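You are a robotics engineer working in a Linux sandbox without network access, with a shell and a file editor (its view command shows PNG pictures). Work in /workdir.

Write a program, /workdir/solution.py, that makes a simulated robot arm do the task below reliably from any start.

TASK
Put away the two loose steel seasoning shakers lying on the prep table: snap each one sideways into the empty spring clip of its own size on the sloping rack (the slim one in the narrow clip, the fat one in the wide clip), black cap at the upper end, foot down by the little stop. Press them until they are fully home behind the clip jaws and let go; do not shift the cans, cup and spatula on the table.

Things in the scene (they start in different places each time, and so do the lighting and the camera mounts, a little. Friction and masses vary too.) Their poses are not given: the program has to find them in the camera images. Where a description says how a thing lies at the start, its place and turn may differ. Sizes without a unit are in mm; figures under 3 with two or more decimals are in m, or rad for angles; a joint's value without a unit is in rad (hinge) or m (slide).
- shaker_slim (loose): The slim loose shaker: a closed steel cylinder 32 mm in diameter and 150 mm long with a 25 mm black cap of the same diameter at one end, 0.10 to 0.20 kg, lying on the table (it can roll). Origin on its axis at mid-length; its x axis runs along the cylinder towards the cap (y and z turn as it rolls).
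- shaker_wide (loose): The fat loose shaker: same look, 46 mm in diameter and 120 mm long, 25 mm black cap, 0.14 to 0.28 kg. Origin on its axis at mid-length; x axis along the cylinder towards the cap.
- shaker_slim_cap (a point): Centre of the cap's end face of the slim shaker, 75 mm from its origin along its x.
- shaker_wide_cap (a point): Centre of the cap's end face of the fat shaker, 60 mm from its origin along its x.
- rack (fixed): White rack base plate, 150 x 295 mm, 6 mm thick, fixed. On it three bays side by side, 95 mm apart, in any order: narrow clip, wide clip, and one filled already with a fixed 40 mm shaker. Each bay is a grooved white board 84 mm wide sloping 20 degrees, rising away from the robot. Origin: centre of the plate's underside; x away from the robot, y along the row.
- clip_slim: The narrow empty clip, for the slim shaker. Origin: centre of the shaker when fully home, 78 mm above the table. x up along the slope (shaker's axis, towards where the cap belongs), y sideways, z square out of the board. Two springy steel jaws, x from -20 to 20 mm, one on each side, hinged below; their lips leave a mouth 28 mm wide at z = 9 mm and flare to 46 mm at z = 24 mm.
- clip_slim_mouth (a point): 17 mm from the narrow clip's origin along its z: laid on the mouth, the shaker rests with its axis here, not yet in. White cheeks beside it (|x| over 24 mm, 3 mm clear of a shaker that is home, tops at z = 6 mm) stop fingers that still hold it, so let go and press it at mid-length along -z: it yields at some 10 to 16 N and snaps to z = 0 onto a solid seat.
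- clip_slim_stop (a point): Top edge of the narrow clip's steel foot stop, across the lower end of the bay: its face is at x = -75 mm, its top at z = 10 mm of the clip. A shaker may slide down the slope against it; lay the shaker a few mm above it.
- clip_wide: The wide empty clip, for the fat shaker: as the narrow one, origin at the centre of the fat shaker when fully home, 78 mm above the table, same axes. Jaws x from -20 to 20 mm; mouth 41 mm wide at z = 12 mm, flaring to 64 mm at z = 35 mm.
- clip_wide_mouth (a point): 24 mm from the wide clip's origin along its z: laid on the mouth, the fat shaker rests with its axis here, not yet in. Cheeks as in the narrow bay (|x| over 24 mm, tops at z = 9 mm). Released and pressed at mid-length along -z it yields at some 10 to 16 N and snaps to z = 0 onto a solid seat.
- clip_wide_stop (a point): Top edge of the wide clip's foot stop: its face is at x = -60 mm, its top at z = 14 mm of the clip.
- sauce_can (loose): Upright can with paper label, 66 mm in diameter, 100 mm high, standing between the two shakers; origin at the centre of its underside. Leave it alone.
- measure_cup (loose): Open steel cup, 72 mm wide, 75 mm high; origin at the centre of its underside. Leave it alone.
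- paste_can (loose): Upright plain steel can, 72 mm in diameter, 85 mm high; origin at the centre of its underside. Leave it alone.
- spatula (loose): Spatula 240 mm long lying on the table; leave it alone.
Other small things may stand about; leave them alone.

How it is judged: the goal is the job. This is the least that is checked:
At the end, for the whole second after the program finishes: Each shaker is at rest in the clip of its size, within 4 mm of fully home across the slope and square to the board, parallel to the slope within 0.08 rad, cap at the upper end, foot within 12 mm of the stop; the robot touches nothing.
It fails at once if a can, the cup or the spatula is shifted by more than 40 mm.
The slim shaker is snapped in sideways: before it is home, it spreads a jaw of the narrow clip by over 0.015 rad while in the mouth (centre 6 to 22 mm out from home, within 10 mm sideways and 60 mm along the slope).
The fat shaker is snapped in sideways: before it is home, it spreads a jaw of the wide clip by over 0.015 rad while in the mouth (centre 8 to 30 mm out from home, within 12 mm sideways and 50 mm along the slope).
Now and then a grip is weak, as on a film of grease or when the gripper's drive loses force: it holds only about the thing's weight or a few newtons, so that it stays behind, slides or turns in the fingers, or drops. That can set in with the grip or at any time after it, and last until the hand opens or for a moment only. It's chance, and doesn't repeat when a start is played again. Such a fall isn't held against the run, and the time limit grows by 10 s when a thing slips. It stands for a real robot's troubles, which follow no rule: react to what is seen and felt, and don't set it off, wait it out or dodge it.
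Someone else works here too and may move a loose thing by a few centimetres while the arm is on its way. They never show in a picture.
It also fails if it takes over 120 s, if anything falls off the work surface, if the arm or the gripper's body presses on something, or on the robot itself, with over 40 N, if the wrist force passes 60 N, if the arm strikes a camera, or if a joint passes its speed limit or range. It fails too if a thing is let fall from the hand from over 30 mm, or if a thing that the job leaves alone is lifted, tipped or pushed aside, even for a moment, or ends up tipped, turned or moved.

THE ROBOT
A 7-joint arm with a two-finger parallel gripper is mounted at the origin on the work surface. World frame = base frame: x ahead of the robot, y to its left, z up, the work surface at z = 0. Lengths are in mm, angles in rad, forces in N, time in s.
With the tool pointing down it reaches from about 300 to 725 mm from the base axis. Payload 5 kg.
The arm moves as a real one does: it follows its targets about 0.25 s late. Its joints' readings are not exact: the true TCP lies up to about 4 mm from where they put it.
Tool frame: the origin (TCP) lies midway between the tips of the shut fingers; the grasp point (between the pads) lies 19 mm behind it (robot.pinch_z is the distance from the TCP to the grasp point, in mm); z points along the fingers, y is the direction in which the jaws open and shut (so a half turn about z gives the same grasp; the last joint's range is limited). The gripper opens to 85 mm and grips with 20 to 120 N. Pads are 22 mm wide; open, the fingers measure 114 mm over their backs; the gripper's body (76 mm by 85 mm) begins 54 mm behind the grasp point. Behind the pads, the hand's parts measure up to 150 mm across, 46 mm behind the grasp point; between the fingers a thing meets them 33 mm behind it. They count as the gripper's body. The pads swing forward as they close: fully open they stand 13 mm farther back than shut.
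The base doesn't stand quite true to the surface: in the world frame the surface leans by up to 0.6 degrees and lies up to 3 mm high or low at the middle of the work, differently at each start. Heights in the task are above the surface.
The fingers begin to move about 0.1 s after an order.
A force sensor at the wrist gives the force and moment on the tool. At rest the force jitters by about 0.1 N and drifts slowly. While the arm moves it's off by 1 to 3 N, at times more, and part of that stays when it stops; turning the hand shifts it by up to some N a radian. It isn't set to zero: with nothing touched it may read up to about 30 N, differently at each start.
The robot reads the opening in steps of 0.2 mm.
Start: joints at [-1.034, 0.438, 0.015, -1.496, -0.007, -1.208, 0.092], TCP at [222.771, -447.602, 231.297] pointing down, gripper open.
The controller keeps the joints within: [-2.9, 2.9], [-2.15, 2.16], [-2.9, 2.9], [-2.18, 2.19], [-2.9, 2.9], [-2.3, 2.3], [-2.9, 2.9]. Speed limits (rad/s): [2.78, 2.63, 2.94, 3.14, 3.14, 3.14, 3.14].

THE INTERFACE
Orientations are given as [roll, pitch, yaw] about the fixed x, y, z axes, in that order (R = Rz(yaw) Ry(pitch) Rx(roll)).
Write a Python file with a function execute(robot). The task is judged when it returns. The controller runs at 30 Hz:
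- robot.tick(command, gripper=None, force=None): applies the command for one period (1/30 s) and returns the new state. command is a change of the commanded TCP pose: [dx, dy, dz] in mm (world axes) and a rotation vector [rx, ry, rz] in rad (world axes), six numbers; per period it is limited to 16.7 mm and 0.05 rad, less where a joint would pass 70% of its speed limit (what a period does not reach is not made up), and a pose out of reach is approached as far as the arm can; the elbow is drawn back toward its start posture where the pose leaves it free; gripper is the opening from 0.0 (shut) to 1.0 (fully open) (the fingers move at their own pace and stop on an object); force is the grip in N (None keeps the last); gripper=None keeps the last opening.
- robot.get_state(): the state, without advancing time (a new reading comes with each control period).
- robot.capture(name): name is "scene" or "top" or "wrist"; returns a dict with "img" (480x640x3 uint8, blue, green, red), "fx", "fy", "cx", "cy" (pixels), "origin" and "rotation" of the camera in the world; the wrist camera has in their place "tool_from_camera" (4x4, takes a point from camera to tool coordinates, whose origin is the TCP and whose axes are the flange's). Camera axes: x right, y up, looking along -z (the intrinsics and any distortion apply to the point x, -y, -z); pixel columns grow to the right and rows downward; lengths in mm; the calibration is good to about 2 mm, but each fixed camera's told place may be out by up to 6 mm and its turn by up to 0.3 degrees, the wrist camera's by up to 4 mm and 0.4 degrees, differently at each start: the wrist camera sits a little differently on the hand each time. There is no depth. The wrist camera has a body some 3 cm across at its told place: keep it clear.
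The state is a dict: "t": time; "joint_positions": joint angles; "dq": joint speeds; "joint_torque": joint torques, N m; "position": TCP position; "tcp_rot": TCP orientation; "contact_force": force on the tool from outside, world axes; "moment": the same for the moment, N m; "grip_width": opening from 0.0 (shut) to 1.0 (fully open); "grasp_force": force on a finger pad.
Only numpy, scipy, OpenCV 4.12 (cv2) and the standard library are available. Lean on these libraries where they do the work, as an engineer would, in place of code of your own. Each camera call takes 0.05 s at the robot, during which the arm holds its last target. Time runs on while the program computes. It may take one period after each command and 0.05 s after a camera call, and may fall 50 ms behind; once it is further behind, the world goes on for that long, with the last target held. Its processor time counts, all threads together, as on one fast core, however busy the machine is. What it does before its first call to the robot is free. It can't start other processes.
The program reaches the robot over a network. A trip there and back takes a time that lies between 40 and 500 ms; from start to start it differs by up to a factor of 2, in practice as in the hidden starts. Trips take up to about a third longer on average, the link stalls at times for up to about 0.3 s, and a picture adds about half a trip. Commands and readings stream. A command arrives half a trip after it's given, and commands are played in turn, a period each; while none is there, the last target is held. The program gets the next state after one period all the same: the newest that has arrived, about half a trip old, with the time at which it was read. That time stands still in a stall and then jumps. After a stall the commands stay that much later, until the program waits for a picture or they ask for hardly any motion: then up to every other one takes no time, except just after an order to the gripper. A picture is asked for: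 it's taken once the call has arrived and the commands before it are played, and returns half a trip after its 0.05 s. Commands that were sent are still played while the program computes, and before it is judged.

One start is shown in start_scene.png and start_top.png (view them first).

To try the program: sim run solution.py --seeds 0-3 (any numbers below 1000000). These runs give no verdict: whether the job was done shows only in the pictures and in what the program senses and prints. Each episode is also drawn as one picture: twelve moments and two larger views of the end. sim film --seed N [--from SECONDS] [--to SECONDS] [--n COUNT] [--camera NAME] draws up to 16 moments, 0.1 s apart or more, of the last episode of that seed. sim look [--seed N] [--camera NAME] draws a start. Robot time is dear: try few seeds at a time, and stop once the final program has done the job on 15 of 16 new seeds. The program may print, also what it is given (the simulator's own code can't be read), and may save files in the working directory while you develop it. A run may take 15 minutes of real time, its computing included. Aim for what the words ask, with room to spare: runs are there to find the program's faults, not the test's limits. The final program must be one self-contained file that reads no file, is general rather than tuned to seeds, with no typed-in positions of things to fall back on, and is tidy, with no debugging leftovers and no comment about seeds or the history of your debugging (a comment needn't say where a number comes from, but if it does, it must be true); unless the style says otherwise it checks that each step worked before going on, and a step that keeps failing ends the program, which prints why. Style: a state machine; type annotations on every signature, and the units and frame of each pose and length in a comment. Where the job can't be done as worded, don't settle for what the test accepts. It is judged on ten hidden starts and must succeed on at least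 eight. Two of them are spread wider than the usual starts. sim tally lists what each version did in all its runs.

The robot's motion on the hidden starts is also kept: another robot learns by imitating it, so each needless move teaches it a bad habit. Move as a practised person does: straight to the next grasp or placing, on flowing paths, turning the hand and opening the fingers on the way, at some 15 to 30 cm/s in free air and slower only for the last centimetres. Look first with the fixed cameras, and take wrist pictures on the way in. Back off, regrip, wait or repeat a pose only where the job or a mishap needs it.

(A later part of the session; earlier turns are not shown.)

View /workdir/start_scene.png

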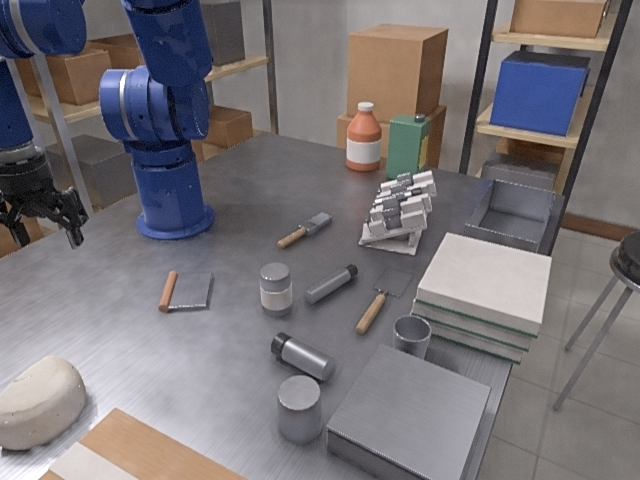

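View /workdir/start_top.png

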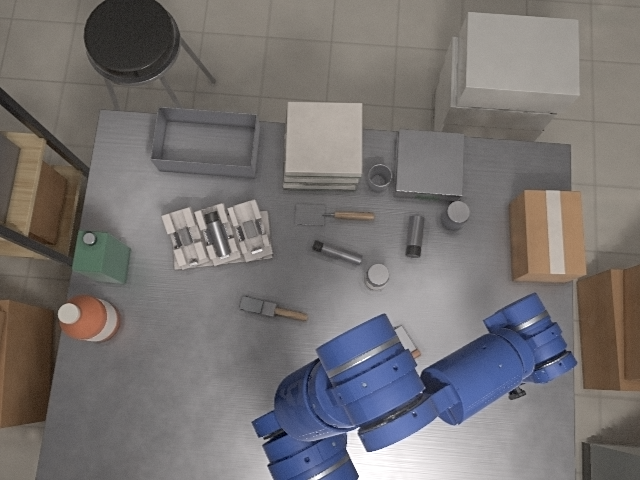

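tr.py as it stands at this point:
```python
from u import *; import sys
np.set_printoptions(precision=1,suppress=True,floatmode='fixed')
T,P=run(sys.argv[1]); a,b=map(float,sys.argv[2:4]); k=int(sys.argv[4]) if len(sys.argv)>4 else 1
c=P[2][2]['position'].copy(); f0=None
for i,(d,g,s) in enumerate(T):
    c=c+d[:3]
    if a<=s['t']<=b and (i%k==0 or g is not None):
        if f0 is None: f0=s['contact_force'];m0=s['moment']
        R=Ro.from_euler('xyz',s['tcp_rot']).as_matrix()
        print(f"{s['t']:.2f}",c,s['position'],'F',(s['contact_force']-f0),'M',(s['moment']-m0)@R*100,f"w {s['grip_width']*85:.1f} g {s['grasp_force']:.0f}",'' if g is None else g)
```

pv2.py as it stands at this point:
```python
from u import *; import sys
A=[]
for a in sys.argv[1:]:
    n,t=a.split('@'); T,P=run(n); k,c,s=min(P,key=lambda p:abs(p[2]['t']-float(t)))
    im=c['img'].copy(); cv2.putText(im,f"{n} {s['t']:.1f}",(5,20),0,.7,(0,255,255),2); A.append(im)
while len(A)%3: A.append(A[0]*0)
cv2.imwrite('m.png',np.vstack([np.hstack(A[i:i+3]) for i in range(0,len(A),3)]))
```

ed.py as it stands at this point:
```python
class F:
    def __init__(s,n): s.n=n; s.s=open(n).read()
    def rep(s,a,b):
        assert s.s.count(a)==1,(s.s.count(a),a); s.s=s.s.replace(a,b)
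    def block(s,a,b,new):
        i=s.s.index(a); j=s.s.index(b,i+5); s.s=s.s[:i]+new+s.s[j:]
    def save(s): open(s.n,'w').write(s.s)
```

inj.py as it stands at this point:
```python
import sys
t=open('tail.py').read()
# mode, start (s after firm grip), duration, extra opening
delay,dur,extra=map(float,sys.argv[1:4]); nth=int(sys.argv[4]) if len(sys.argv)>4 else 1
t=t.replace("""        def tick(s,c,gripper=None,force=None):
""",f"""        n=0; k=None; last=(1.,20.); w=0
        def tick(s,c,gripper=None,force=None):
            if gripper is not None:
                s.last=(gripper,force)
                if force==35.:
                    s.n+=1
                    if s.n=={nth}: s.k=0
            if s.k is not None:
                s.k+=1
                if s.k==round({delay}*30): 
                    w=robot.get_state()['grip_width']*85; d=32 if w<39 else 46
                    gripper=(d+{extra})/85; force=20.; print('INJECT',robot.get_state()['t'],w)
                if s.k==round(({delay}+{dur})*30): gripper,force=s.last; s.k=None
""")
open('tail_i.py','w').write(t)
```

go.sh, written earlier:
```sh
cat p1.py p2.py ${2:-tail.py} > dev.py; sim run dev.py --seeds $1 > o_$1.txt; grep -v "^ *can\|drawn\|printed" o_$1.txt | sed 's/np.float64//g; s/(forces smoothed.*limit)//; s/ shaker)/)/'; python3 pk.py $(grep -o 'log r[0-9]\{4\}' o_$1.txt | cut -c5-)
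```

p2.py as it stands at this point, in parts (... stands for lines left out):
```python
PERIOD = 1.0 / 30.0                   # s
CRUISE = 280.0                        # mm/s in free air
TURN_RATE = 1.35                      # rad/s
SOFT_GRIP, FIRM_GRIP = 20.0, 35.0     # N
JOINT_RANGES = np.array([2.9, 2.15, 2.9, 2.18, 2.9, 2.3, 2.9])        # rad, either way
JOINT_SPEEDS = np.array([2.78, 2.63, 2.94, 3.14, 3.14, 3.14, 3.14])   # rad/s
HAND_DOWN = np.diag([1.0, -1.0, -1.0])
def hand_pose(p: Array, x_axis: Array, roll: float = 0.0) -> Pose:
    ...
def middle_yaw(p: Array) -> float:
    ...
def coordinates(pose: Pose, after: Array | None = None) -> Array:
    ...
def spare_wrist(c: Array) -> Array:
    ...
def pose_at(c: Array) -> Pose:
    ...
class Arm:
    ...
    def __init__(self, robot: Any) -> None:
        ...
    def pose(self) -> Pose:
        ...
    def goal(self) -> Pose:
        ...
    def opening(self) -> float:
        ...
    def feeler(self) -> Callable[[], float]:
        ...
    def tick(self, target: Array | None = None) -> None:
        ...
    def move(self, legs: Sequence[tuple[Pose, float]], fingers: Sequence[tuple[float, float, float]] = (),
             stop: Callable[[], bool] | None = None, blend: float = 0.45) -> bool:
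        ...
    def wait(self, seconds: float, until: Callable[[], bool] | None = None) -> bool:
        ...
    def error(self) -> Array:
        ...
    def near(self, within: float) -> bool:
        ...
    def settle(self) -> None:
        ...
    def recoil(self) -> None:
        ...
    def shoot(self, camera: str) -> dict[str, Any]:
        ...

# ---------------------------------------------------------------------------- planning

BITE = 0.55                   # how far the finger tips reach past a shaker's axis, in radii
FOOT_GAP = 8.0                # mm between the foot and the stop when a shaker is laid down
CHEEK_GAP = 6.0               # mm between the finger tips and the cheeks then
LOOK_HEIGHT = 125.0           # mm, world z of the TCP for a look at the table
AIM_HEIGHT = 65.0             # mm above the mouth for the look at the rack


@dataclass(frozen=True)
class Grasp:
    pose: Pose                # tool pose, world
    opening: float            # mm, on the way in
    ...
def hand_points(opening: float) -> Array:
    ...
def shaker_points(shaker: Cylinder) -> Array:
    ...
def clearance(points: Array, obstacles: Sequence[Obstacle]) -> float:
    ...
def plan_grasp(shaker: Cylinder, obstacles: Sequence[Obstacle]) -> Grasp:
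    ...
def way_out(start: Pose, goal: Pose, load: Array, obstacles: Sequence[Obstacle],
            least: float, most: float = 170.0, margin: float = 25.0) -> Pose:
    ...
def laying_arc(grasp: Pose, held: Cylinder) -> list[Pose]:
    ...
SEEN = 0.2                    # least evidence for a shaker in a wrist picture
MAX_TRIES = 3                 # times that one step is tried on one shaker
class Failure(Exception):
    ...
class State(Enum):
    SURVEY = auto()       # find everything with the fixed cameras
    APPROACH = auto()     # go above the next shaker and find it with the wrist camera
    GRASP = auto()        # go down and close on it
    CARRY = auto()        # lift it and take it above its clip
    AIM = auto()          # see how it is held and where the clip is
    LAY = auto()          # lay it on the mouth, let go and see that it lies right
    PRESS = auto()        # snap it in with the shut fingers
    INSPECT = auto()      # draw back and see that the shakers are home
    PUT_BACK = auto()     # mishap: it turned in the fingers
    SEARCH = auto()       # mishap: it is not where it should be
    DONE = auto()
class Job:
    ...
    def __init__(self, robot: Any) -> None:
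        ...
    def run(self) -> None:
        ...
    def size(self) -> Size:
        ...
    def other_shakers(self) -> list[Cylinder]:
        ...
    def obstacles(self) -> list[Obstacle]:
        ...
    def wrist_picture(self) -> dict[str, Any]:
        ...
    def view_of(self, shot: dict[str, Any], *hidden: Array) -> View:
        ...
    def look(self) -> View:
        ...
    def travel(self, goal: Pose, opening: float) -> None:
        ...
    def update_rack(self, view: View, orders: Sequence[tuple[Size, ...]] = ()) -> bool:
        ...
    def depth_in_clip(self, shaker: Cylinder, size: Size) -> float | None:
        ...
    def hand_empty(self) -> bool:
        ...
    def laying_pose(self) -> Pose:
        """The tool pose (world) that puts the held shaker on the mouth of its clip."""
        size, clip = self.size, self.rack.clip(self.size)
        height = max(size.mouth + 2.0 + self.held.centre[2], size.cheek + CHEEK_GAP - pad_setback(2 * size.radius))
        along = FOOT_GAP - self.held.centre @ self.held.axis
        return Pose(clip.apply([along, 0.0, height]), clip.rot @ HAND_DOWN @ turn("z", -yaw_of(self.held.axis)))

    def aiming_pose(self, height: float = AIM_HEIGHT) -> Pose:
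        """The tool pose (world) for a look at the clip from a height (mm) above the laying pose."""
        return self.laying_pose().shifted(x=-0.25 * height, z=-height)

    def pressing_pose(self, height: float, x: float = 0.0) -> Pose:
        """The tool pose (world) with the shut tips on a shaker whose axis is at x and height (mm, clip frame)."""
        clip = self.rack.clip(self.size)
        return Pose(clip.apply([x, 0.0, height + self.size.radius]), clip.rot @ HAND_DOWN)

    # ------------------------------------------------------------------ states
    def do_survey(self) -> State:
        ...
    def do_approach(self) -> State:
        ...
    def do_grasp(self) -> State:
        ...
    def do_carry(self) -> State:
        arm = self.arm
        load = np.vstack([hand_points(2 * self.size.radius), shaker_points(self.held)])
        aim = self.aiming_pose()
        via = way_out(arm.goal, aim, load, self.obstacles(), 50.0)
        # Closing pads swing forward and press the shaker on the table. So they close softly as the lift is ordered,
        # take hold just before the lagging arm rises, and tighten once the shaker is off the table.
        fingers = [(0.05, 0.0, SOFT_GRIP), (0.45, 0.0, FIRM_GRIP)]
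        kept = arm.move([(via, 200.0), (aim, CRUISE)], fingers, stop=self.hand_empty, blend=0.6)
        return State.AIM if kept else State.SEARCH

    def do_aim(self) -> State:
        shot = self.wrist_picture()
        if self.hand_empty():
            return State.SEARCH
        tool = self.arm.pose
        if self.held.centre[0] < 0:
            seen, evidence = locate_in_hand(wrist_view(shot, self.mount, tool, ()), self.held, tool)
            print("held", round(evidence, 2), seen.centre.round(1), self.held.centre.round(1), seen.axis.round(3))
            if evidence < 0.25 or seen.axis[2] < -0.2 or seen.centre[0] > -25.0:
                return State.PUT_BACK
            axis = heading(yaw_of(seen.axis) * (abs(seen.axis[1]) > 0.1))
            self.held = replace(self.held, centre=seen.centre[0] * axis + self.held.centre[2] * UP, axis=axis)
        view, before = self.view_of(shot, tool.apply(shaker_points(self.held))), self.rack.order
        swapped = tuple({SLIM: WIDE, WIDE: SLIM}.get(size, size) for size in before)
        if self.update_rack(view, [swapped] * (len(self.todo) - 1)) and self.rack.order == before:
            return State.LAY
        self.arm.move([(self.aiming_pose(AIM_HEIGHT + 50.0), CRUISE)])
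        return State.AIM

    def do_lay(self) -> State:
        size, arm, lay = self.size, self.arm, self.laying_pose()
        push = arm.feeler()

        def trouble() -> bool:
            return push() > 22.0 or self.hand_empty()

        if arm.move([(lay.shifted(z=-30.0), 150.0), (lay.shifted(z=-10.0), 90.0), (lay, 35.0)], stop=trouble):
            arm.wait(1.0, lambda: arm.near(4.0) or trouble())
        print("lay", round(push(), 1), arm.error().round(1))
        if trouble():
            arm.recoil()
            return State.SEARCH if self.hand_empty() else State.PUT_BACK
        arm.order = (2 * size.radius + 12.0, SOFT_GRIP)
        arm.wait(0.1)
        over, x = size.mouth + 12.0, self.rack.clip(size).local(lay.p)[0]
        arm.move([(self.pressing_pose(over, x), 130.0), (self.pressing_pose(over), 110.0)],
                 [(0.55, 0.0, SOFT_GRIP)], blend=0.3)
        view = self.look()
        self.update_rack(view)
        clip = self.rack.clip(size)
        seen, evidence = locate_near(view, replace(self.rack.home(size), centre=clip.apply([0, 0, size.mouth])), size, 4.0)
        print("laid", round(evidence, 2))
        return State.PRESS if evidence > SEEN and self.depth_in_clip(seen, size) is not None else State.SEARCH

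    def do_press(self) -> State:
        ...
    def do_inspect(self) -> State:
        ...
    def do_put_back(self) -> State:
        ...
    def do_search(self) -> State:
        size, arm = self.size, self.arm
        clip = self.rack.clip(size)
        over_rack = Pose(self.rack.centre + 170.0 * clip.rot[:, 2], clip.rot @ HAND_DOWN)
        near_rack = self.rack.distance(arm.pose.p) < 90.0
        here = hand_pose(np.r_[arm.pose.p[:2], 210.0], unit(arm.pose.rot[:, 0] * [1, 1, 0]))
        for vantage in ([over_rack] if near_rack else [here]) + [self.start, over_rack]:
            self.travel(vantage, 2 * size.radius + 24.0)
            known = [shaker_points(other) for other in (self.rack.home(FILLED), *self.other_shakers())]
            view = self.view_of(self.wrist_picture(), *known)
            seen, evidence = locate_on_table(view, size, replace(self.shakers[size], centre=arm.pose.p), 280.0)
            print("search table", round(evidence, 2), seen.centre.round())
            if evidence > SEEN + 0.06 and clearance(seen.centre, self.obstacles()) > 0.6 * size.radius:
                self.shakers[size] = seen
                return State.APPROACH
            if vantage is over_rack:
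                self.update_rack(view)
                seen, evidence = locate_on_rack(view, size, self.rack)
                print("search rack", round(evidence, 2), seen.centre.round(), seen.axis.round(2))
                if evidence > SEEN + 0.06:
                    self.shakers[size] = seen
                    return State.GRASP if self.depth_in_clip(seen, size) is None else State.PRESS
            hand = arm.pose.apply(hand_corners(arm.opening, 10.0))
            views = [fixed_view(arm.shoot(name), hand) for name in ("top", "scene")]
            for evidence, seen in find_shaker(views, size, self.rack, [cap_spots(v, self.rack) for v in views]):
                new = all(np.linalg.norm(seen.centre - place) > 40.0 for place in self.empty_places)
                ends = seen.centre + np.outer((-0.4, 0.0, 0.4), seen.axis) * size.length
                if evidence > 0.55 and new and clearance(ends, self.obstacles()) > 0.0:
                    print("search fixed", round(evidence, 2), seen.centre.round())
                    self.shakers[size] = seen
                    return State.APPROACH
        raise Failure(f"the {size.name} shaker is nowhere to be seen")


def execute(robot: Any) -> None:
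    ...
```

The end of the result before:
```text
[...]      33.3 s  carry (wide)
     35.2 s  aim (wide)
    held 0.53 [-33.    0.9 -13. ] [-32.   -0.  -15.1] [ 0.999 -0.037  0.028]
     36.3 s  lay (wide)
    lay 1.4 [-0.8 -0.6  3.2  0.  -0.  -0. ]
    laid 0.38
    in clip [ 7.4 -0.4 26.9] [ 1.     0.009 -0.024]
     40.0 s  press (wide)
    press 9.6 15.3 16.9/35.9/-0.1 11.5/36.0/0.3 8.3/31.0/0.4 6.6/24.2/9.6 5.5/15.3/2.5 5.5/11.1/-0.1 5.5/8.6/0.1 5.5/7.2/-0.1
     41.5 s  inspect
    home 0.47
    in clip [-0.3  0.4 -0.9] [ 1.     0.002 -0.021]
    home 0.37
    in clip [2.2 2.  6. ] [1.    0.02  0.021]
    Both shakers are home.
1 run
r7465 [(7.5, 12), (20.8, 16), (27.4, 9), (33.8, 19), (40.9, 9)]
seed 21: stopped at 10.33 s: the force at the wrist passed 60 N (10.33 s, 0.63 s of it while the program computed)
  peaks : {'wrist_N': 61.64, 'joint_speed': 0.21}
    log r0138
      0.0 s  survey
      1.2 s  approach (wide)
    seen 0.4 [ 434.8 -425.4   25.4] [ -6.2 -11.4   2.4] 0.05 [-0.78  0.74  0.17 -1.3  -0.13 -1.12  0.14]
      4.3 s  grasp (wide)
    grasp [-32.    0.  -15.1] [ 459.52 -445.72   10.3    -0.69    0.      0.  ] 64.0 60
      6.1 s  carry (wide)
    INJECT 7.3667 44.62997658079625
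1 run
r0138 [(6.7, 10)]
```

```bash
cd /workdir && python3 tr.py r0138 7.2 10.4 2 | cut -c1-140; python3 pv2.py r7465@12.3 r7465@15.5 r3689@12.3; sim film --seed 21 --from 7.3 --to 10.3 --n 16 --camera scene
```

View /workdir/m.png

```text
7.23 [ 467.5 -381.1  141.6] [ 457.8 -448.3   76.6] F [0.0 0.0 0.0] M [0.0 0.0 0.0] w 44.6 g 39 
7.29 [ 469.7 -362.7  142.1] [ 457.1 -448.5   87.4] F [ 0.5 -1.0 -0.9] M [-0.7  0.0  0.5] w 44.6 g 39 
7.37 [ 472.0 -344.2  142.5] [ 456.4 -447.9  100.5] F [-0.6 -1.7  0.5] M [-6.7  1.3  0.1] w 44.6 g 39 
7.39 [ 473.2 -334.9  142.7] [ 456.4 -447.1  104.5] F [-0.2 -1.6  0.3] M [-6.6  0.2 -0.4] w 44.6 g 39 0.5370588235294117
7.39 [ 474.3 -325.6  142.9] [ 456.4 -447.1  104.5] F [-0.2 -1.6  0.3] M [-6.6  0.2 -0.4] w 44.6 g 39 
7.49 [ 476.6 -307.1  143.3] [ 460.9 -441.2  120.7] F [-0.3 -1.6  0.5] M [-6.3  3.9 -0.4] w 44.6 g 39 
7.58 [ 478.9 -288.6  143.6] [ 464.1 -428.9  130.5] F [ 0.6 -1.5  1.2] M [-6.5  7.4  1.0] w 44.6 g 39 
7.64 [ 481.1 -270.1  144.0] [ 465.6 -413.4  135.2] F [-1.0 -0.0  0.7] M [-2.6 -6.7  1.7] w 44.6 g 39 
7.71 [ 483.4 -251.6  144.4] [ 468.7 -398.3  138.6] F [-0.3  0.0  0.2] M [ 5.1 -3.1  3.0] w 44.6 g 39 
7.74 [ 485.7 -233.1  144.8] [ 469.8 -391.5  140.1] F [-0.2 -0.0  0.3] M [ 3.2 -4.7  4.4] w 44.6 g 39 
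7.84 [ 488.0 -214.5  145.2] [ 472.6 -372.2  143.1] F [-0.1 -0.6  1.1] M [-2.4 -1.2  3.9] w 44.6 g 39 
7.91 [ 490.3 -196.0  145.6] [ 474.0 -357.5  143.9] F [-0.3 -0.2  0.9] M [-1.3 -7.6  4.9] w 45.7 g 3 
7.97 [ 492.5 -177.5  146.0] [ 475.4 -343.2  144.3] F [-0.6  0.3  0.3] M [ -1.3 -12.5   4.8] w 45.7 g 2 
8.03 [ 494.8 -159.0  146.4] [ 477.2 -328.0  144.7] F [-0.7 -1.0 -0.4] M [ -1.4 -15.2   7.0] w 45.7 g 3 
8.11 [ 497.1 -140.5  146.8] [ 480.2 -305.6  145.6] F [-0.2 -0.3 -1.0] M [ 0.3 -0.1  7.9] w 45.7 g 3 
8.16 [ 499.4 -122.0  147.2] [ 482.1 -292.0  146.1] F [0.6 0.2 0.1] M [1.3 2.4 9.5] w 45.7 g 3 
8.23 [ 501.7 -103.4  147.6] [ 484.6 -271.3  146.8] F [ 0.2 -0.5 -0.3] M [  1.5 -14.7  10.8] w 45.7 g 3 
8.31 [503.9 -84.9 148.0] [ 486.9 -251.0  147.4] F [ 0.2  0.3 -0.5] M [  4.5 -15.0  10.6] w 45.7 g 8 
8.38 [506.2 -66.4 148.4] [ 489.1 -232.5  147.8] F [-0.7 -2.1 -0.7] M [-27.5 -21.7  12.7] w 45.7 g 8 
8.43 [508.5 -47.9 148.8] [ 491.0 -216.3  148.1] F [-1.0 -1.5 -0.4] M [-13.8 -22.8  13.8] w 45.7 g 8 
8.46 [510.8 -29.4 149.2] [ 491.9 -209.3  148.2] F [-1.3 -1.6  0.2] M [-13.2 -23.1  14.0] w 45.7 g 8 
8.57 [513.1 -10.9 149.6] [ 495.5 -178.8  148.8] F [-0.1 -0.6 -0.1] M [ -9.3 -27.9  15.1] w 45.7 g 8 
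8.62 [515.3   7.7 150.0] [ 497.4 -162.2  149.1] F [-0.8 -0.6 -0.2] M [ -6.5 -28.1  16.4] w 45.7 g 8 
8.70 [517.6  26.2 150.4] [ 499.9 -140.7  149.4] F [-0.4 -0.4 -0.8] M [  1.8 -24.9  18.3] w 45.7 g 8 
8.78 [519.9  44.7 150.8] [ 502.3 -119.3  149.7] F [-0.9  0.1 -0.9] M [  4.3 -21.7  19.8] w 45.7 g 8 
8.82 [522.2  63.2 151.2] [ 503.9 -105.5  150.0] F [-0.9 -0.5  0.1] M [  1.9 -21.1  22.2] w 45.7 g 8 
8.89 [524.5  81.7 151.5] [506.0 -87.0 150.4] F [-1.2 -0.9 -0.1] M [  1.7 -22.5  22.6] w 45.7 g 8 0.0
8.96 [526.7 100.2 151.9] [508.1 -68.6 150.8] F [-0.7 -0.2 -0.1] M [  2.8 -23.1  23.6] w 45.7 g 8 
9.02 [529.0 118.8 152.3] [510.0 -52.4 151.2] F [-0.4 -0.3 -0.2] M [  3.1 -23.2  24.8] w 45.7 g 8 
9.10 [531.3 137.3 152.7] [512.6 -29.5 151.7] F [-0.7 -1.1 -0.0] M [  3.3 -24.5  26.4] w 45.7 g 8 
9.17 [533.6 155.8 153.1] [514.7 -11.2 152.1] F [-0.4  0.7  0.1] M [  4.1 -25.6  27.6] w 45.7 g 8 
9.24 [535.9 174.3 153.5] [517.0   9.3 152.6] F [-0.9  0.7 -0.4] M [  2.3 -25.7  29.7] w 45.7 g 8 
9.29 [538.1 192.8 153.9] [518.6  22.8 153.1] F [-1.3 -0.2  0.4] M [  3.9 -27.2  29.7] w 45.7 g 8 
9.38 [540.4 211.3 154.3] [520.9  45.2 154.2] F [-0.7  0.5 -0.0] M [  6.0 -25.0  32.4] w 44.9 g 39 
9.43 [542.7 229.9 154.7] [521.6  58.4 154.9] F [-0.6  0.0 -0.7] M [  3.5 -26.2  33.5] w 44.9 g 39 
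9.46 [545.0 248.4 155.1] [521.8  67.1 155.4] F [-0.8 -0.4  0.1] M [  3.7 -30.4  33.8] w 44.9 g 39 
9.57 [547.3 266.9 155.5] [524.7  97.7 157.4] F [-0.6 -0.2  0.3] M [  3.4 -30.3  35.8] w 44.9 g 39 
9.64 [549.5 285.4 155.9] [527.5 115.4 158.3] F [-0.6  0.3  0.3] M [  3.7 -29.5  37.3] w 44.9 g 39 
9.70 [551.8 303.9 156.3] [529.8 130.7 158.8] F [ 0.3  0.3 -0.0] M [  3.3 -30.2  39.0] w 44.9 g 39 
9.78 [554.1 322.4 156.7] [532.4 150.3 159.2] F [-0.9 -0.2  0.5] M [  1.8 -31.5  40.1] w 44.9 g 39 
9.84 [556.4 341.0 157.1] [534.7 168.6 159.5] F [-0.6 -0.5  0.0] M [  2.7 -32.7  42.7] w 44.9 g 39 
9.91 [558.7 359.4 157.5] [537.2 187.3 160.0] F [-0.3 -0.5 -0.7] M [  2.1 -33.5  44.2] w 44.9 g 39 
9.97 [560.9 377.5 157.9] [539.9 206.2 160.6] F [-0.9 -1.1 -0.8] M [  2.4 -33.9  45.1] w 44.9 g 39 
10.04 [562.9 394.0 158.2] [542.8 225.2 161.3] F [-0.7  0.0 -0.6] M [  1.9 -34.3  46.0] w 44.9 g 39 
10.11 [564.6 407.8 158.5] [545.5 244.1 161.7] F [-6.5 -1.1  0.4] M [   5.2 -179.3   47.8] w 44.9 g 38 
10.17 [565.9 418.0 158.7] [548.1 261.1 162.3] F [-1.3 -1.6  0.5] M [ -0.7 -40.1  50.2] w 44.9 g 38 
picture: /workdir/pics/part_3_21.png
```

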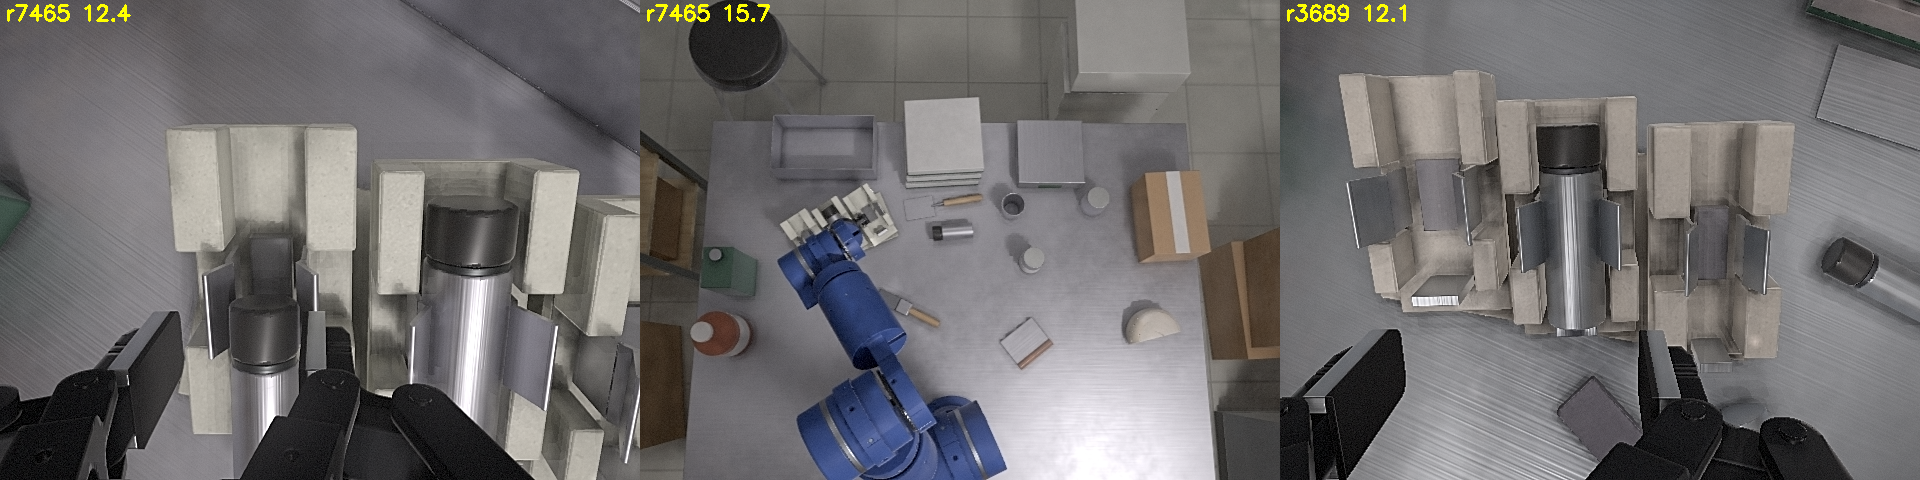

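```bash
cd /workdir && cat > e.py <<'E'
from ed import F
f=F('p2.py')
f.rep("AIM_HEIGHT = 65.0             # mm above the mouth for the look at the rack","AIM_HEIGHT = 130.0            # mm above the mouth for the look at the rack: a dangling shaker clears it")
f.block("    def aiming_pose","    def pressing_pose","")
f.rep("self.arm.move([(self.aiming_pose(AIM_HEIGHT + 50.0), CRUISE)])","self.arm.move([(self.laying_pose().shifted(x=-20.0, z=-AIM_HEIGHT - 25.0), CRUISE)])")
f.rep('''        load = np.vstack([hand_points(2 * self.size.radius), shaker_points(self.held)])
        aim = self.aiming_pose()
        via = way_out(arm.goal, aim, load, self.obstacles(), 50.0)
''','''        # In a weak grip the shaker may swing down about the pads; the way leaves just enough room for that too.
        dangling = replace(self.held, centre=(self.held.centre[2] + abs(self.held.centre[0]) - 15.0) * UP, axis=UP)
        load = np.vstack([hand_points(2 * self.size.radius), shaker_points(self.held), shaker_points(dangling)])
        aim = self.laying_pose().shifted(z=-AIM_HEIGHT)
        via = way_out(arm.goal, aim, load, self.obstacles(), 50.0, 190.0, 18.0)
        print("lift", via.p[2].round(), aim.p.round())
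''')
f.rep("(lay.shifted(z=-30.0), 150.0)","(lay.shifted(z=-32.0), 200.0)")
f.rep('''                if evidence > SEEN + 0.06:
''','''                if evidence > SEEN + 0.08 and self.rack.distance(seen.centre) < size.radius + 10.0:
''')
f.save()
E
python3 e.py; python3 inj.py 0.9 1.5 -0.35; bash go.sh 21-22 tail_i.py | cut -c1-170 | grep -v "^ *\[(\|^ *wrist\|recan"
```

```text
seed 21: ran (53.46 s, 1.73 s of it while the program computed)
  peaks : {'wrist_N': 19.53, 'joint_speed': 0.27}
    log r9842
      0.0 s  survey
      1.2 s  approach (wide)
    seen 0.4 [ 434.4 -425.7   25.7] [ -6.7 -11.7   2.7] 0.05 [-0.78  0.74  0.17 -1.3  -0.13 -1.12  0.14]
      4.3 s  grasp (wide)
    grasp [-32.   -0.  -15.1] [ 459.01 -446.07   10.51   -0.69    0.      0.  ] 64.0 60
      6.2 s  carry (wide)
    lift 181.0 [561. 426. 226.]
    INJECT 7.3917 44.62997658079625
     10.7 s  aim (wide)
    held 0.22 [-42.5  -4.5 -13.5] [-32.   -0.  -15.1] [0.994 0.109 0.   ]
     11.9 s  put_back (wide)
     20.2 s  approach (wide)
    seen 0.38 [ 426.  -420.2   27.6] [-8.4  5.4 -1.1] -0.0 [-0.76  0.76  0.11 -1.26 -0.08 -1.13  0.04]
     22.2 s  grasp (wide)
    grasp [-32.   -0.  -15.1] [ 450.61 -440.69   12.41   -0.69    0.      0.  ] 64.0 60
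     24.0 s  carry (wide)
    lift 162.0 [561. 426. 226.]
     28.4 s  aim (wide)
    held 0.5 [-34.2   0.5 -11.9] [-32.   -0.  -15.1] [ 0.999 -0.013  0.032]
    rack 0.77 [588.4 326.9  76.3] [ -4.7 -11.3  -1.7] 0.022 0.215
     29.4 s  lay (wide)
    lay 0.1 [-0.2 -1.3  3.2  0.  -0.  -0. ]
    rack 0.75 [587.5 328.1  77.2] [-0.9  1.2  0.9] -0.002 0.211
    laid 0.34
    in clip [ 6.3 -0.3 24.6] [ 0.999  0.001 -0.053]
     33.5 s  press (wide)
    press 11.3 10.8 15.2/35.9/-0.2 10.4/35.0/0.3 7.7/27.7/-0.4 6.2/21.4/11.3 5.5/16.3/7.8 4.9/11.9/3.9 3.2/8.7/0.0 2.1/7.0/0.0 2.0/6.4/0.2 2.0/5.4/0.3 2.0/3.9/0.2
     35.5 s  approach (slim)
    seen 0.42 [569.7 -60.3  15.5] [-3.3 -4.8 -0.5] -0.06 [-0.02  0.71  0.   -1.36 -0.   -1.07  0.07]
     38.9 s  grasp (slim)
    grasp [-32.   -0.   -9.5] [ 6.0133e+02 -6.5140e+01  5.9600e+00 -1.5000e-01  0.0000e+00  0.0000e+00] 50.0 55
     40.7 s  carry (slim)
    lift 56.0 [601. 231. 224.]
     42.8 s  aim (slim)
    held 0.54 [-34.6  -0.7  -6.9] [-32.   -0.   -9.5] [1.    0.012 0.019]
    rack 0.87 [586.  324.6  75.3] [-1.5 -3.5 -1.9] -0.015 0.208
     43.8 s  lay (slim)
    lay 0.2 [-0.6 -0.9  3.5 -0.  -0.  -0. ]
    rack 0.81 [584.  327.2  75.1] [-2.   2.6 -0.2] 0.007 0.198
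    laid 0.34
    in clip [ 5.6  0.1 14.4] [ 1.     0.008 -0.012]
     47.8 s  press (slim)
    press 10.2 9.0 12.8/29.8/0.1 9.1/29.8/0.3 7.0/29.0/0.7 5.8/21.0/-0.3 5.5/13.9/8.6 5.2/10.2/3.9 3.7/8.0/0.9 2.8/6.8/0.2 2.8/6.3/0.2 2.8/5.7/0.3 2.8/4.5/0.3
     49.7 s  inspect
    rack 0.83 [586.8 327.3  76.7] [2.8 0.1 1.6] 0.009 0.202
    home 0.33
    in clip [-0.6  2.  -1.5] [ 1.    -0.009 -0.009]
    home 0.41
    in clip [-0.9  1.8 -2.2] [ 0.999  0.007 -0.033]
    Both shakers are home.
seed 22: ran (36.63 s, 1.61 s of it while the program computed)
  peaks : {'wrist_N': 14.41, 'joint_speed': 0.52}
    log r4859
      0.0 s  survey
      0.9 s  approach (wide)
    seen 0.36 [ 533.8 -261.7   20.2] [-1.3 -0.2 -2.8] 0.06 [-0.16  0.94 -0.5  -1.1   0.44 -1.2   2.89]
      4.7 s  grasp (wide)
    grasp [-32.    0.  -15.1] [ 505.03 -247.74    5.05    2.69   -0.      0.  ] 64.0 19
      6.4 s  carry (wide)
    lift 175.0 [582. 157. 226.]
    INJECT 7.7 45.53770491803278
     10.9 s  aim (wide)
    resync True [ 0.122 -0.329  0.512 -0.    -0.001  0.   ]
    held 0.41 [-35.2  -3.7 -10.6] [-32.    0.  -15.1] [ 0.992  0.112 -0.065]
    rack 0.95 [549.7 247.3  72.4] [ 0.6 -2.1 -5.6] 0.014 0.203
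     13.4 s  lay (wide)
    lay 7.3 [-2.8 -0.5  2.4  0.   0.   0. ]
    rack 0.8 [548.  247.2  72.6] [-1.7 -0.1  0.2] 0.006 0.197
    laid 0.33
    in clip [-0.4  0.4 25.8] [ 1.     0.004 -0.03 ]
     17.1 s  press (wide)
    press 9.7 14.2 17.4/36.0/-0.0 11.9/35.4/0.6 8.6/28.5/-0.0 6.7/20.0/8.4 5.6/14.2/2.8 5.2/10.0/-0.3 5.2/8.2/-0.0 5.2/7.1/-0.1
     18.7 s  approach (slim)
    seen 0.35 [536.9  15.7  14.5] [ 0.5 -3.5 -1.5] -0.01 [-0.08  0.57  0.29 -1.61 -0.18 -0.99 -2.57]
     22.4 s  grasp (slim)
    grasp [-32.   -0.   -9.5] [506.45  25.44   4.96   2.83   0.     0.  ] 44.0 14
     24.1 s  carry (slim)
    lift 175.0 [540. 241. 219.]
     27.2 s  aim (slim)
    held 0.46 [-34.7   0.9  -7.7] [-32.   -0.   -9.5] [ 0.999 -0.027  0.03 ]
    rack 0.86 [549.9 251.5  72.5] [ 1.9  4.3 -0.1] -0.002 0.207
     28.0 s  lay (slim)
    lay -0.0 [-0.8 -1.1  3.3 -0.  -0.  -0. ]
    rack 0.71 [549.8 250.2  73. ] [-0.1 -1.3  0.6] 0.003 0.197
    laid 0.44
    in clip [ 8.6  0.2 16.4] [ 0.999  0.01  -0.03 ]
     31.8 s  press (slim)
    press 10.0 11.0 9.9/28.4/-0.2 7.5/26.0/0.6 6.1/19.5/0.2 5.5/14.0/6.7 5.0/9.5/0.7 4.7/7.6/0.0 4.7/6.6/0.2
     33.3 s  inspect
    rack 0.82 [550.  247.8  74. ] [ 0.1 -2.4  1. ] -0.003 0.199
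    home 0.4
    in clip [-0.6 -2.3 -1.7] [ 0.999  0.05  -0.022]
    home 0.33
    in clip [0.1 0.9 2.6] [ 1.    -0.009 -0.017]
    Both shakers are home.
2 run
r9842 [(6.8, 20), (18.5, 22), (24.6, 12), (34.5, 11), (41.3, 17), (48.9, 10)]
r4859 [(6.9, 15), (15.5, 10), (18.1, 10), (32.8, 9)]
```

```bash
cd /workdir && python3 pv2.py r9842@11.8 r9842@29.3 r9842@43.7 r4859@13.3 r4859@17 r4859@27.9; python3 tr.py r9842 15.5 20.6 3 | cut -c1-130; sim film --seed 21 --from 15 --to 21 --n 16 --camera scene
```

View /workdir/m.png

```text
15.57 [ 399.2 -396.6  152.6] [ 394.5 -352.5  233.6] F [0.0 0.0 0.0] M [0.0 0.0 0.0] w 44.8 g 42 
15.68 [ 399.8 -397.1  148.4] [ 391.6 -371.3  225.2] F [0.7 0.0 0.7] M [-2.5  1.9 -0.9] w 44.8 g 42 
15.79 [ 399.9 -397.1  147.8] [ 389.4 -383.9  209.9] F [0.3 0.5 0.3] M [ 0.2  7.3 -2.7] w 44.8 g 42 
15.82 [ 399.9 -397.1  147.8] [ 388.4 -385.6  205.3] F [-0.1 -0.2  0.5] M [-0.3  4.1 -2.9] w 44.8 g 42 0.531764705882353
15.87 [ 399.9 -397.1  147.8] [ 387.9 -387.3  199.0] F [-1.3  1.4  1.0] M [-3.0 -9.5 -3.1] w 44.8 g 42 
15.99 [ 399.9 -397.1  147.8] [ 393.7 -391.9  177.6] F [-0.7  0.7 -1.1] M [ 3.7  5.3 -2.1] w 44.8 g 42 
16.05 [ 399.9 -397.1  147.8] [ 396.3 -393.0  169.2] F [-0.5  0.3 -1.0] M [ 5.8  5.8 -3.2] w 44.8 g 42 
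16.14 [ 399.9 -397.1  147.8] [ 399.1 -394.9  159.8] F [-0.1  0.6 -0.9] M [ 4.9  5.5 -3.1] w 44.8 g 42 
16.29 [ 399.9 -397.1  147.8] [ 400.6 -397.4  153.4] F [-0.2  0.6 -0.6] M [ 2.8  3.9 -2.5] w 44.8 g 42 
16.38 [ 399.9 -397.1  147.8] [ 400.3 -397.6  151.7] F [-0.2  0.6 -0.3] M [ 3.4  1.8 -3.3] w 44.8 g 42 
16.45 [ 399.8 -397.1  147.6] [ 400.2 -397.6  150.7] F [-0.5  0.7 -0.2] M [ 3.5  2.0 -3.2] w 44.8 g 42 
16.58 [ 399.4 -396.7  145.9] [ 400.1 -397.5  149.1] F [-0.4  0.4 -0.2] M [ 4.4  1.9 -2.8] w 45.2 g 17 
16.67 [ 398.2 -395.7  141.8] [ 400.0 -397.4  148.3] F [-0.3  0.8 -0.1] M [ 4.7  2.3 -2.3] w 45.2 g 17 
16.77 [ 396.5 -394.4  135.8] [ 399.8 -397.2  147.4] F [-0.5  0.5  0.0] M [ 4.2  2.1 -3.6] w 45.2 g 17 
16.88 [ 394.7 -392.9  129.2] [ 399.6 -397.0  146.5] F [-0.4  0.6 -0.0] M [ 4.4  2.2 -3.4] w 45.2 g 17 
16.98 [ 392.9 -391.3  122.6] [ 399.4 -396.8  145.3] F [-0.3  0.6  0.1] M [ 4.1  2.2 -1.8] w 45.2 g 17 
17.08 [ 391.1 -389.9  116.1] [ 399.0 -396.4  143.2] F [-0.3  0.7  0.2] M [ 4.5  4.3 -2.5] w 45.2 g 17 
17.18 [ 390.3 -389.2  110.3] [ 398.3 -395.8  140.8] F [0.1 0.6 0.3] M [ 4.6  2.7 -3.8] w 45.2 g 17 
17.29 [ 391.7 -390.4  106.3] [ 397.1 -394.9  137.0] F [-0.3  0.7  0.0] M [ 3.6  2.1 -2.7] w 45.2 g 17 
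17.39 [ 395.7 -393.7  104.3] [ 395.8 -393.6  132.0] F [-0.5  0.2 -0.2] M [ 3.7  2.0 -2.9] w 45.2 g 17 
17.46 [ 400.9 -398.0  103.2] [ 394.9 -392.5  127.9] F [-0.2  0.6 -0.3] M [ 3.8  1.2 -1.4] w 45.2 g 17 
17.57 [ 406.1 -402.3  101.8] [ 393.3 -390.7  120.5] F [-0.1  0.7 -0.4] M [ 3.7  2.6 -2.9] w 45.2 g 17 
17.69 [ 411.2 -406.5   99.7] [ 392.6 -389.7  114.0] F [-0.3  0.6 -0.3] M [ 3.6  0.1 -1.9] w 45.2 g 17 
17.79 [ 416.2 -410.6   97.1] [ 393.5 -390.6  110.0] F [-0.7  0.6 -0.4] M [ 4.5 -0.1 -3.3] w 45.2 g 17 
17.88 [ 421.0 -414.6   94.2] [ 395.7 -393.2  108.0] F [-0.6  1.0 -0.2] M [ 5.7 -1.0 -1.6] w 45.2 g 17 
17.96 [ 425.6 -418.5   90.7] [ 397.5 -396.7  107.0] F [-0.5  0.4 -0.3] M [ 2.6 -0.8 -2.1] w 45.2 g 17 
18.09 [ 430.0 -422.1   86.7] [ 401.9 -401.9  105.0] F [-0.6  0.4 -0.2] M [ 1.6 -5.1 -3.0] w 45.2 g 17 
18.17 [ 434.2 -425.6   82.4] [ 405.8 -403.9  103.6] F [-0.7  1.1 -0.3] M [ 4.4 -5.0 -2.5] w 45.2 g 17 
18.29 [ 438.2 -428.8   77.7] [ 413.5 -408.6  101.2] F [-0.7  1.0 -0.4] M [ 6.4 -8.0 -2.3] w 45.2 g 17 
18.38 [ 441.7 -431.8   72.6] [ 418.0 -412.4   98.3] F [ 0.0  0.5 -0.3] M [ 4.1 -9.2 -1.8] w 45.2 g 17 
18.48 [ 445.0 -434.5   67.1] [ 422.7 -416.8   93.9] F [ 2.8 -0.5 25.9] M [ 41.9 -74.0  -2.1] w 45.2 g 19 
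18.57 [ 448.0 -437.0   61.4] [ 427.1 -420.7   91.4] F [ 1.7 -0.1 16.6] M [ 28.7 -67.9  -1.8] w 45.2 g 19 
18.68 [ 450.6 -439.2   55.3] [ 434.1 -426.5   88.1] F [ 0.4  0.3 10.8] M [ 17.9 -67.6  -0.5] w 45.2 g 19 
18.79 [ 452.9 -441.0   49.0] [ 439.6 -431.1   83.9] F [ 2.3 -2.0 13.6] M [  6.5 -39.0  -1.3] w 45.2 g 19 
18.88 [ 454.8 -442.6   42.5] [ 443.2 -433.4   79.2] F [ 1.3 -1.3 10.4] M [  0.4 -44.6  -1.5] w 45.2 g 19 
18.98 [ 456.3 -443.9   35.9] [ 447.1 -435.4   73.5] F [ 1.1 -1.4  8.4] M [ -3.8 -43.7  -1.5] w 45.2 g 19 
19.09 [ 457.4 -444.7   29.1] [ 451.5 -437.5   67.1] F [ 0.8 -0.9  6.4] M [ -3.2 -46.8  -1.9] w 45.2 g 18 
19.19 [ 458.1 -445.3   22.4] [ 455.3 -439.0   60.9] F [ 1.2 -0.4  5.4] M [ -1.0 -48.9  -0.3] w 45.2 g 17 
19.29 [ 458.7 -445.8   17.0] [ 458.3 -440.7   54.5] F [1.1 0.2 4.3] M [ 13.5 -46.5   1.7] w 45.2 g 17 
19.39 [ 458.9 -446.0   14.2] [ 459.6 -443.5   48.2] F [ 1.3 -0.0  3.8] M [ 16.0 -50.3   4.0] w 45.2 g 16 
19.49 [ 459.0 -446.1   13.5] [ 460.2 -446.3   41.7] F [0.9 0.4 3.2] M [ 13.8 -50.5   3.5] w 45.2 g 16 
19.57 [ 459.0 -446.1   13.5] [ 460.6 -447.7   36.5] F [1.0 0.1 2.8] M [  8.4 -50.0   2.1] w 45.2 g 16 
19.69 [ 459.0 -446.1   13.5] [ 460.7 -449.2   28.0] F [ 1.0 -0.8  2.7] M [  7.0 -53.1   2.9] w 45.2 g 15 
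19.78 [ 459.0 -446.1   13.5] [ 460.7 -449.6   22.8] F [ 0.9 -0.7  2.5] M [  4.5 -52.8   1.0] w 45.2 g 15 
19.88 [ 459.0 -446.1   13.5] [ 460.5 -448.8   18.8] F [ 1.0 -0.4  2.4] M [  5.9 -55.2   2.1] w 45.2 g 15 
19.96 [ 459.0 -446.1   13.5] [ 459.6 -447.9   16.4] F [ 0.8 -0.3  2.2] M [  4.8 -56.1   1.7] w 45.2 g 15 
20.01 [ 459.0 -446.1   13.5] [ 459.4 -447.6   15.5] F [ 0.9 -0.2  2.4] M [  3.7 -55.1   1.6] w 45.2 g 15 0.6823529411764706
20.07 [ 459.0 -446.1   13.5] [ 459.4 -447.2   14.8] F [ 0.7 -0.4  2.3] M [  2.2 -55.0  -0.1] w 45.2 g 15 
20.18 [ 459.0 -446.1   13.5] [ 459.5 -446.6   13.9] F [ 0.6 -0.4  2.4] M [  2.0 -57.0  -1.4] w 45.2 g 15 
20.29 [ 459.0 -446.1   13.8] [ 459.4 -446.2   13.4] F [ 0.7 -0.3  2.5] M [  5.9 -54.5   1.0] w 45.2 g 15 
20.38 [ 459.0 -446.1   16.3] [ 459.2 -446.0   13.1] F [ 0.6 -0.4  2.3] M [  5.5 -55.3   1.1] w 45.2 g 15 
20.49 [ 459.0 -446.0   23.5] [ 459.0 -445.8   12.8] F [ 0.3 -0.1  1.2] M [  6.4 -45.9   2.4] w 57.6 g 0 
20.59 [ 458.4 -445.6   36.5] [ 458.9 -445.7   12.7] F [ 0.4 -0.1  1.1] M [  5.7 -46.4   1.1] w 57.9 g 0 
picture: /workdir/pics/part_4_21.png
```

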